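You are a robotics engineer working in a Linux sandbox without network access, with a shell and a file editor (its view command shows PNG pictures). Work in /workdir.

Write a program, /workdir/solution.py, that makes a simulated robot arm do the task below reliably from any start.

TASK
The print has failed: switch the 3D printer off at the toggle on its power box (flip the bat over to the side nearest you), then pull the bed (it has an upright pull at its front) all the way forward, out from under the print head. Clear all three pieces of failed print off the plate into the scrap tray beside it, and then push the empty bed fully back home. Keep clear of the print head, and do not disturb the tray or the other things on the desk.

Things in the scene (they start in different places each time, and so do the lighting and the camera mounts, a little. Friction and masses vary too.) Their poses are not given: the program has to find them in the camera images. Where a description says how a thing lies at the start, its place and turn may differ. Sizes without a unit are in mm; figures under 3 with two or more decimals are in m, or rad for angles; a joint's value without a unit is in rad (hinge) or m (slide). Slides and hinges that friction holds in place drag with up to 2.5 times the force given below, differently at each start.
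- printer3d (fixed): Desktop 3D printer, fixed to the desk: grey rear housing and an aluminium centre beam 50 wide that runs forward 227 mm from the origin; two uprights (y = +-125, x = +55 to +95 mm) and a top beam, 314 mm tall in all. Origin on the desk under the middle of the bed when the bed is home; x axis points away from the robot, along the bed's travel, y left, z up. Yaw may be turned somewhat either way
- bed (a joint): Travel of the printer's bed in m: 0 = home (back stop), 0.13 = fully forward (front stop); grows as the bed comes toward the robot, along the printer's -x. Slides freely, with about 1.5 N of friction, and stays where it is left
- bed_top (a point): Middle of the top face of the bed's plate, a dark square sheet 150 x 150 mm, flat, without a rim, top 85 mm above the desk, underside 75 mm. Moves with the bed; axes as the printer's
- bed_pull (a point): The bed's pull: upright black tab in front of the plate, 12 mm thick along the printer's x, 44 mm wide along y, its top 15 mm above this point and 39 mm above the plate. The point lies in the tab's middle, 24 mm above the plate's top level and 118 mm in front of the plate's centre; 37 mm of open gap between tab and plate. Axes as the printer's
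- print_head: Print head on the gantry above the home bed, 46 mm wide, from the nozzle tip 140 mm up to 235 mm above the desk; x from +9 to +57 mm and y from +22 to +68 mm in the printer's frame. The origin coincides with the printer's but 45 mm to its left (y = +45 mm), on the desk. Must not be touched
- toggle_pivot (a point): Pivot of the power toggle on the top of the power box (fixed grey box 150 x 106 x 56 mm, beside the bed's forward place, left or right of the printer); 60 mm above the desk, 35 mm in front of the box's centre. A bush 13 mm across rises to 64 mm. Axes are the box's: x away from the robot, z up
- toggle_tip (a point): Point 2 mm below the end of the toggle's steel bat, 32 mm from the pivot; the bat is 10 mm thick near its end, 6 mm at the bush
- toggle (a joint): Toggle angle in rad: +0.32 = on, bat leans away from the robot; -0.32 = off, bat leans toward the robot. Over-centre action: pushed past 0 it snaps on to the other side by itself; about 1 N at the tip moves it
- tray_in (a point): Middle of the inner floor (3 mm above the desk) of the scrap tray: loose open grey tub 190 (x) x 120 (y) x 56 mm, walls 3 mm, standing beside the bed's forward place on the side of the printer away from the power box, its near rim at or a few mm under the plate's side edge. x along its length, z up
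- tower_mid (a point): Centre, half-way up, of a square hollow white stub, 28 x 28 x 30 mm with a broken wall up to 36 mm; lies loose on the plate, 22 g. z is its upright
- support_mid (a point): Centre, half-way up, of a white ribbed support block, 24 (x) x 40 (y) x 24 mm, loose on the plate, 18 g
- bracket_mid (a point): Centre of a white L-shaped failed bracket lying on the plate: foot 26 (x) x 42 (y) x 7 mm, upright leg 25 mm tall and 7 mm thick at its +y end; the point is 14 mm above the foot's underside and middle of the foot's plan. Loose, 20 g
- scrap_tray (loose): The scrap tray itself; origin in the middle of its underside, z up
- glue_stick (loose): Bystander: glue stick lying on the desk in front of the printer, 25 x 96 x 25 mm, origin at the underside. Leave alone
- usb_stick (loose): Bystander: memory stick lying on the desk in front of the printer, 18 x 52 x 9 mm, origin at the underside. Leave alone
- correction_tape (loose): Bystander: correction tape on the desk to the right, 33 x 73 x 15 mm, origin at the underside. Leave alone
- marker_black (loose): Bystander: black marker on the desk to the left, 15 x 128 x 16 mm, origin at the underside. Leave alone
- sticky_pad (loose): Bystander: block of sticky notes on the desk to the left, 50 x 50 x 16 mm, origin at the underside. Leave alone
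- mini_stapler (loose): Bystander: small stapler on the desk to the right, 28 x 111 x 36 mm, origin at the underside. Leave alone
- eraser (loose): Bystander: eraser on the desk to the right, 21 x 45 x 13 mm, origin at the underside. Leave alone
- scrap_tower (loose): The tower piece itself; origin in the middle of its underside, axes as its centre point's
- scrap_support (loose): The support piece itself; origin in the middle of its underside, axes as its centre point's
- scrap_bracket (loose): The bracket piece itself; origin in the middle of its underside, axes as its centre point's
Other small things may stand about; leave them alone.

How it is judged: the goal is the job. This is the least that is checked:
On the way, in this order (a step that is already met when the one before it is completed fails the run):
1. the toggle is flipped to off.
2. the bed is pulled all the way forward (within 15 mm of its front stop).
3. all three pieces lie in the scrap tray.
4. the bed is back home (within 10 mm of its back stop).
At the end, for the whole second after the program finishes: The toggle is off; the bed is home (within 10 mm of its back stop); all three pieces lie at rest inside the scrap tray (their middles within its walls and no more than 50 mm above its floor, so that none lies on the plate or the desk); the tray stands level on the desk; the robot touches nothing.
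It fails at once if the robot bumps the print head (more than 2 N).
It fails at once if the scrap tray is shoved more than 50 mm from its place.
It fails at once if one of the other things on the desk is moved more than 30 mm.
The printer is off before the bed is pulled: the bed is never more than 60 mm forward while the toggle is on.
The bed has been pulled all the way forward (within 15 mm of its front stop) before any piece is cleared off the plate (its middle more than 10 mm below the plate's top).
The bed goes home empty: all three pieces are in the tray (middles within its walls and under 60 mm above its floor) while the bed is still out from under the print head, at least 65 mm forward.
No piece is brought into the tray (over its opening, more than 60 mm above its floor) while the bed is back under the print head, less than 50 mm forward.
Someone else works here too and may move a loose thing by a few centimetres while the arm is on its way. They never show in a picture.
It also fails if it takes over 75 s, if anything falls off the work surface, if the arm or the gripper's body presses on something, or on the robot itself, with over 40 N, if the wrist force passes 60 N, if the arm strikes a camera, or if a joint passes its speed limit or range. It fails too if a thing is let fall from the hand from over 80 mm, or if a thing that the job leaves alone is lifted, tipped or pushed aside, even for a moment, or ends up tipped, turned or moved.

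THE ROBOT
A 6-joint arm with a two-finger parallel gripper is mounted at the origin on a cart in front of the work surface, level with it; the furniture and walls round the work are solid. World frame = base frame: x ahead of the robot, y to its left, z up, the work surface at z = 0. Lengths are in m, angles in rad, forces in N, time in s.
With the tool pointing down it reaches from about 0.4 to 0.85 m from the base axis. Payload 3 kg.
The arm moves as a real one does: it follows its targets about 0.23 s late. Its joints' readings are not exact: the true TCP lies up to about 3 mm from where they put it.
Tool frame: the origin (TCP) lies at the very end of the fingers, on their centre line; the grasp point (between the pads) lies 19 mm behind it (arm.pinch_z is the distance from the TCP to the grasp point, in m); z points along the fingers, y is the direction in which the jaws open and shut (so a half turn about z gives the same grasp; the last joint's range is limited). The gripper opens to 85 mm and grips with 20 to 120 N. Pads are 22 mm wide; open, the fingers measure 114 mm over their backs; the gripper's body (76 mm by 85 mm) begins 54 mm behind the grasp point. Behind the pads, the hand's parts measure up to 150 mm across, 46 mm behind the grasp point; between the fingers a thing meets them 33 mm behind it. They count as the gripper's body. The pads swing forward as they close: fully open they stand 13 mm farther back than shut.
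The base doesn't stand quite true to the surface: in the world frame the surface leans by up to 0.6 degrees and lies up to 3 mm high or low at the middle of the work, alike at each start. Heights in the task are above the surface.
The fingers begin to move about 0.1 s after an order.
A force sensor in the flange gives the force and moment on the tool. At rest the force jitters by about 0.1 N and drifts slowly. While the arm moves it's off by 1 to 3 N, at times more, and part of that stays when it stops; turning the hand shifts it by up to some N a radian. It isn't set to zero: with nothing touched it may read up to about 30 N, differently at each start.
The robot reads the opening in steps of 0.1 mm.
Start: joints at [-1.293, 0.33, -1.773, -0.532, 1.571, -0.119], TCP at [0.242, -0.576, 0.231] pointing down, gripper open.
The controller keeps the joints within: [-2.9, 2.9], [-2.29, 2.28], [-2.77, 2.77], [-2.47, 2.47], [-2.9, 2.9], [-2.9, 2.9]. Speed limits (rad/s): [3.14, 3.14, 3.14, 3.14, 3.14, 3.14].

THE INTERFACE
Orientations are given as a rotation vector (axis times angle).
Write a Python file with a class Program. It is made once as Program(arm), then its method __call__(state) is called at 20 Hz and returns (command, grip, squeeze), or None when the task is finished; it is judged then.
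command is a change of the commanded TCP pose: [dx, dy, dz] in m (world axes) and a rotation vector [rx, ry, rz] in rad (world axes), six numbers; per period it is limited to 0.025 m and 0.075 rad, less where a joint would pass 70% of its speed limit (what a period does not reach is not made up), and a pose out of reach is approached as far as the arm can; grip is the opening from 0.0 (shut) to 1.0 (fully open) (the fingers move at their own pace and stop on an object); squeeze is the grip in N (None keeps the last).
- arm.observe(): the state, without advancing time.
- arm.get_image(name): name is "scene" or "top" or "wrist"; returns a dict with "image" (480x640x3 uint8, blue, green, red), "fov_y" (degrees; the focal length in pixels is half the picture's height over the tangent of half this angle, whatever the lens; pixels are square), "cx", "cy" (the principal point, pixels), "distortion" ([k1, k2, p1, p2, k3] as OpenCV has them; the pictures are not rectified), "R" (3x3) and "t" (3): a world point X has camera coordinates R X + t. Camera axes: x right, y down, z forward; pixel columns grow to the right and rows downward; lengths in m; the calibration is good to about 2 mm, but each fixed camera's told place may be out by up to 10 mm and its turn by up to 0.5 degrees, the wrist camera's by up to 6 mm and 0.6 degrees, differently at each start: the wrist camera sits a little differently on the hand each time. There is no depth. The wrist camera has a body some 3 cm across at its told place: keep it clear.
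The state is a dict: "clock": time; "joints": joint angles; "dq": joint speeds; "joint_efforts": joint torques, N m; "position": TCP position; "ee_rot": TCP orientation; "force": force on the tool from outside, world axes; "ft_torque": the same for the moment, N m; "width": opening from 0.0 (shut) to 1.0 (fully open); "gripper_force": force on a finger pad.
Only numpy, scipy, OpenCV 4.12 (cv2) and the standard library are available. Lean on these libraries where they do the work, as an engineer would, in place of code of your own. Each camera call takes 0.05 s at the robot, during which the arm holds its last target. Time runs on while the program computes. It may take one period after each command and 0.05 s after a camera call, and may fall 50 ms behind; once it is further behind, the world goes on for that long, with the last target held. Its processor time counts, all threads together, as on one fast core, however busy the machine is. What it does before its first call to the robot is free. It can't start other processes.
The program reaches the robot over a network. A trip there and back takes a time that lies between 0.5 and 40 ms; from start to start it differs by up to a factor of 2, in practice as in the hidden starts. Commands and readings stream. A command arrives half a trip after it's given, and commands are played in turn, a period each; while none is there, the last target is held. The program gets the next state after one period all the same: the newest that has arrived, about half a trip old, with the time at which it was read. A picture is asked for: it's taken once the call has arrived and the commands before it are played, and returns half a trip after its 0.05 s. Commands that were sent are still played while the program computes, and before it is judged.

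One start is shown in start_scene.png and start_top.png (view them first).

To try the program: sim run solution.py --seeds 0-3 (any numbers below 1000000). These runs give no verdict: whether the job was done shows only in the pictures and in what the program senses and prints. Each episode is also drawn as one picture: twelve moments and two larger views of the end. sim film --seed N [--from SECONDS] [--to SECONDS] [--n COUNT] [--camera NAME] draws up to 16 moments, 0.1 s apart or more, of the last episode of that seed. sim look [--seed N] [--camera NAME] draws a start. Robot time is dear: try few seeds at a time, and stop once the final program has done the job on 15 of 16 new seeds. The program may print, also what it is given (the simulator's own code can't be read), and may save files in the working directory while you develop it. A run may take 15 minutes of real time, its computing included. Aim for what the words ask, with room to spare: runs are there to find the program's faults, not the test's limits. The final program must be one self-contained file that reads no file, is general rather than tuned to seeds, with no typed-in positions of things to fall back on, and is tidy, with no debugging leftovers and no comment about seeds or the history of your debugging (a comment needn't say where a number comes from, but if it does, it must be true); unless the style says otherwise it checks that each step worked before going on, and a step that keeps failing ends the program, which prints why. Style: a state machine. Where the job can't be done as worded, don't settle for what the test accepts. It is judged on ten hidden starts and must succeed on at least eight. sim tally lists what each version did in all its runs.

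View /workdir/start_scene.png

View /workdir/start_top.png

```bash
cd /workdir; ls -la; sim --help; sim run --help; sim look --help; sim film --help; nproc; python3 -V
```

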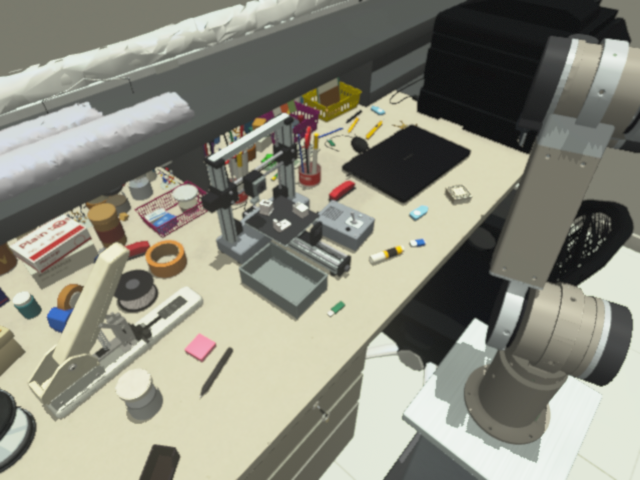

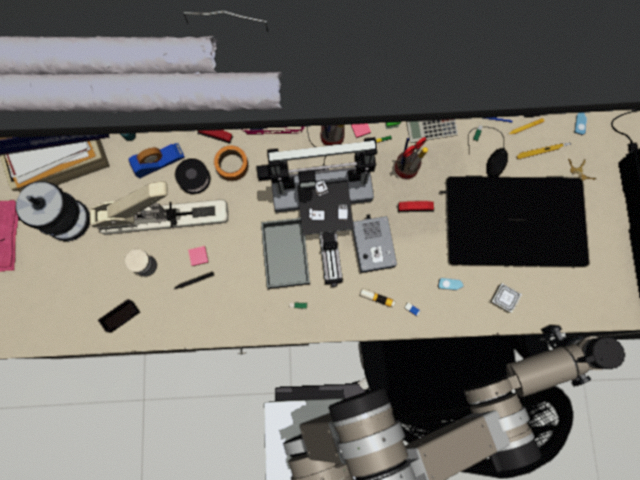

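```text
total 852
drwxr-xr-x  3 agent agent   4096 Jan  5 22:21 .
drwxr-xr-x 23 root  root    4096 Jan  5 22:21 ..
drwxr-xr-x  2 agent agent   4096 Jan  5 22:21 pics
-rw-r--r--  1 agent agent 377482 Jan  1  1970 start_scene.png
-rw-r--r--  1 agent agent 477572 Jan  1  1970 start_top.png
usage: sim [-h] {run,look,film,tally} ...

positional arguments:
  {run,look,film,tally}

options:
  -h, --help            show this help message and exit
usage: sim run [-h] [--seeds SEEDS] [--film] program

positional arguments:
  program

options:
  -h, --help     show this help message and exit
  --seeds SEEDS
  --film
usage: sim look [-h] [--seed SEED] [--camera CAMERA]

options:
  -h, --help       show this help message and exit
  --seed SEED
  --camera CAMERA
usage: sim film [-h] [--seed SEED] [--from START] [--to STOP] [--n N]
                [--camera CAMERA]

options:
  -h, --help       show this help message and exit
  --seed SEED
  --from START
  --to STOP
  --n N
  --camera CAMERA
4
Python 3.13.15
```

```bash
cd /workdir; for s in 1 2 3 4; do sim look --seed $s --camera top; done; sim look --seed 1 --camera wrist; ls pics
mkdir -p d; cat > p0.py <<'E'
import numpy as np, pickle, cv2
from scipy.spatial.transform import Rotation as Ro
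class Program:
    def __init__(s,arm): s.arm=arm
    def __call__(s,st):
        np.set_printoptions(precision=4,suppress=True)
        print(st, s.arm.pinch_z, [a for a in dir(s.arm) if a[0]!='_'])
        Rt=Ro.from_rotvec(st['ee_rot']).as_matrix(); print(Rt)
        for n in ['scene','top','wrist']:
            im=s.arm.get_image(n); R=np.array(im['R']); c=-R.T@im['t']
            print(n,{k:v for k,v in im.items() if k!='image'},c)
        print(Rt.T@(c-st['position']), Rt.T@R.T)
        return None
E
sim run p0.py --seeds 0
```

```text
picture: /workdir/pics/look_1.png
picture: /workdir/pics/look_2.png
picture: /workdir/pics/look_3.png
picture: /workdir/pics/look_4.png
picture: /workdir/pics/look_5.png
look_1.png
look_2.png
look_3.png
look_4.png
look_5.png
seed 0: ran (1.49 s)
  peaks (forces smoothed over 0.04 s; joint_speed as a share of its limit): {'wrist_N': 0.02, 'joint_speed': 0.0}
  printed:
    {'clock': 0.0, 'joints': array([-1.2931,  0.3304, -1.7733, -0.5317,  1.5708, -0.119 ]), 'dq': array([ 0.0013, -0.0007, -0.0031, -0.0011, -0.0022, -0.0002]), 'joint_efforts': array([  0.1373, -37.2536,  23.0461,  -5.6597,   0.0049,   0.0052]), 'position': array([ 0.2414, -0.5762,  0.2307]), 'ee_rot': array([-2.615 ,  1.7397,  0.0014]), 'force': array([  4.3104,   7.6537, -12.7796]), 'ft_torque': array([ 0.2472, -0.0241,  0.0704]), 'gripper_force': 0.0, 'width': 0.9998126463700234} 0.0187 ['PlanningError', 'get_image', 'observe', 'pinch_z']
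    [[ 0.3864 -0.9223 -0.0003]
     [-0.9223 -0.3864  0.0011]
     [-0.0012 -0.0001 -1.    ]]
    scene {'fov_y': 58.20124603340995, 'cx': 320.03011892904675, 'cy': 241.1091159543839, 'distortion': array([0.0046, 0.    , 0.    , 0.    , 0.    ]), 'R': array([[-0.7696, -0.6383, -0.0172],
           [-0.4537,  0.5657, -0.6886],
           [ 0.4493, -0.5221, -0.725 ]]), 't': array([0.3871, 0.321 , 0.8894])} [0.0439 0.5298 0.8725]
    top {'fov_y': 45.48041242108077, 'cx': 317.29395270144227, 'cy': 247.9077201283457, 'distortion': array([0.0619, 0.    , 0.    , 0.    , 0.    ]), 'R': array([[-0.0003, -1.    , -0.003 ],
           [-0.9822,  0.0008, -0.1878],
           [ 0.1878,  0.0029, -0.9822]]), 't': array([-0.0051,  0.5752,  1.5869])} [ 0.2669 -0.0101  1.6667]
    wrist {'fov_y': 49.05791330175952, 'cx': 316.8027147988142, 'cy': 241.82613741638605, 'distortion': array([-0.0223,  0.    ,  0.    ,  0.    ,  0.    ]), 'R': array([[-0.922 , -0.3872, -0.001 ],
           [-0.3685,  0.8767,  0.3092],
           [-0.1188,  0.2854, -0.951 ]]), 't': array([-0.0013,  0.5546,  0.5722])} [ 0.2711 -0.6501  0.3727]
    [ 0.0794  0.0011 -0.1421] [[ 0.0008 -0.9514 -0.3081]
     [ 1.      0.0011 -0.0006]
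     [ 0.0009 -0.3081  0.9514]]
1 run
```

```bash
cd /workdir; python3 -c "
import cv2,numpy as np
a=[cv2.imread(f'pics/look_{i}.png') for i in range(1,5)]
print(a[0].shape)
a=[cv2.resize(x[90:350,180:480],None,fx=2.5,fy=2.5,interpolation=cv2.INTER_CUBIC) for x in a]
cv2.imwrite('m.png',np.vstack([np.hstack(a[:2]),np.hstack(a[2:])]))"
```

View /workdir/m.png

View /workdir/pics/look_5.png

```text
(480, 640, 3)
```

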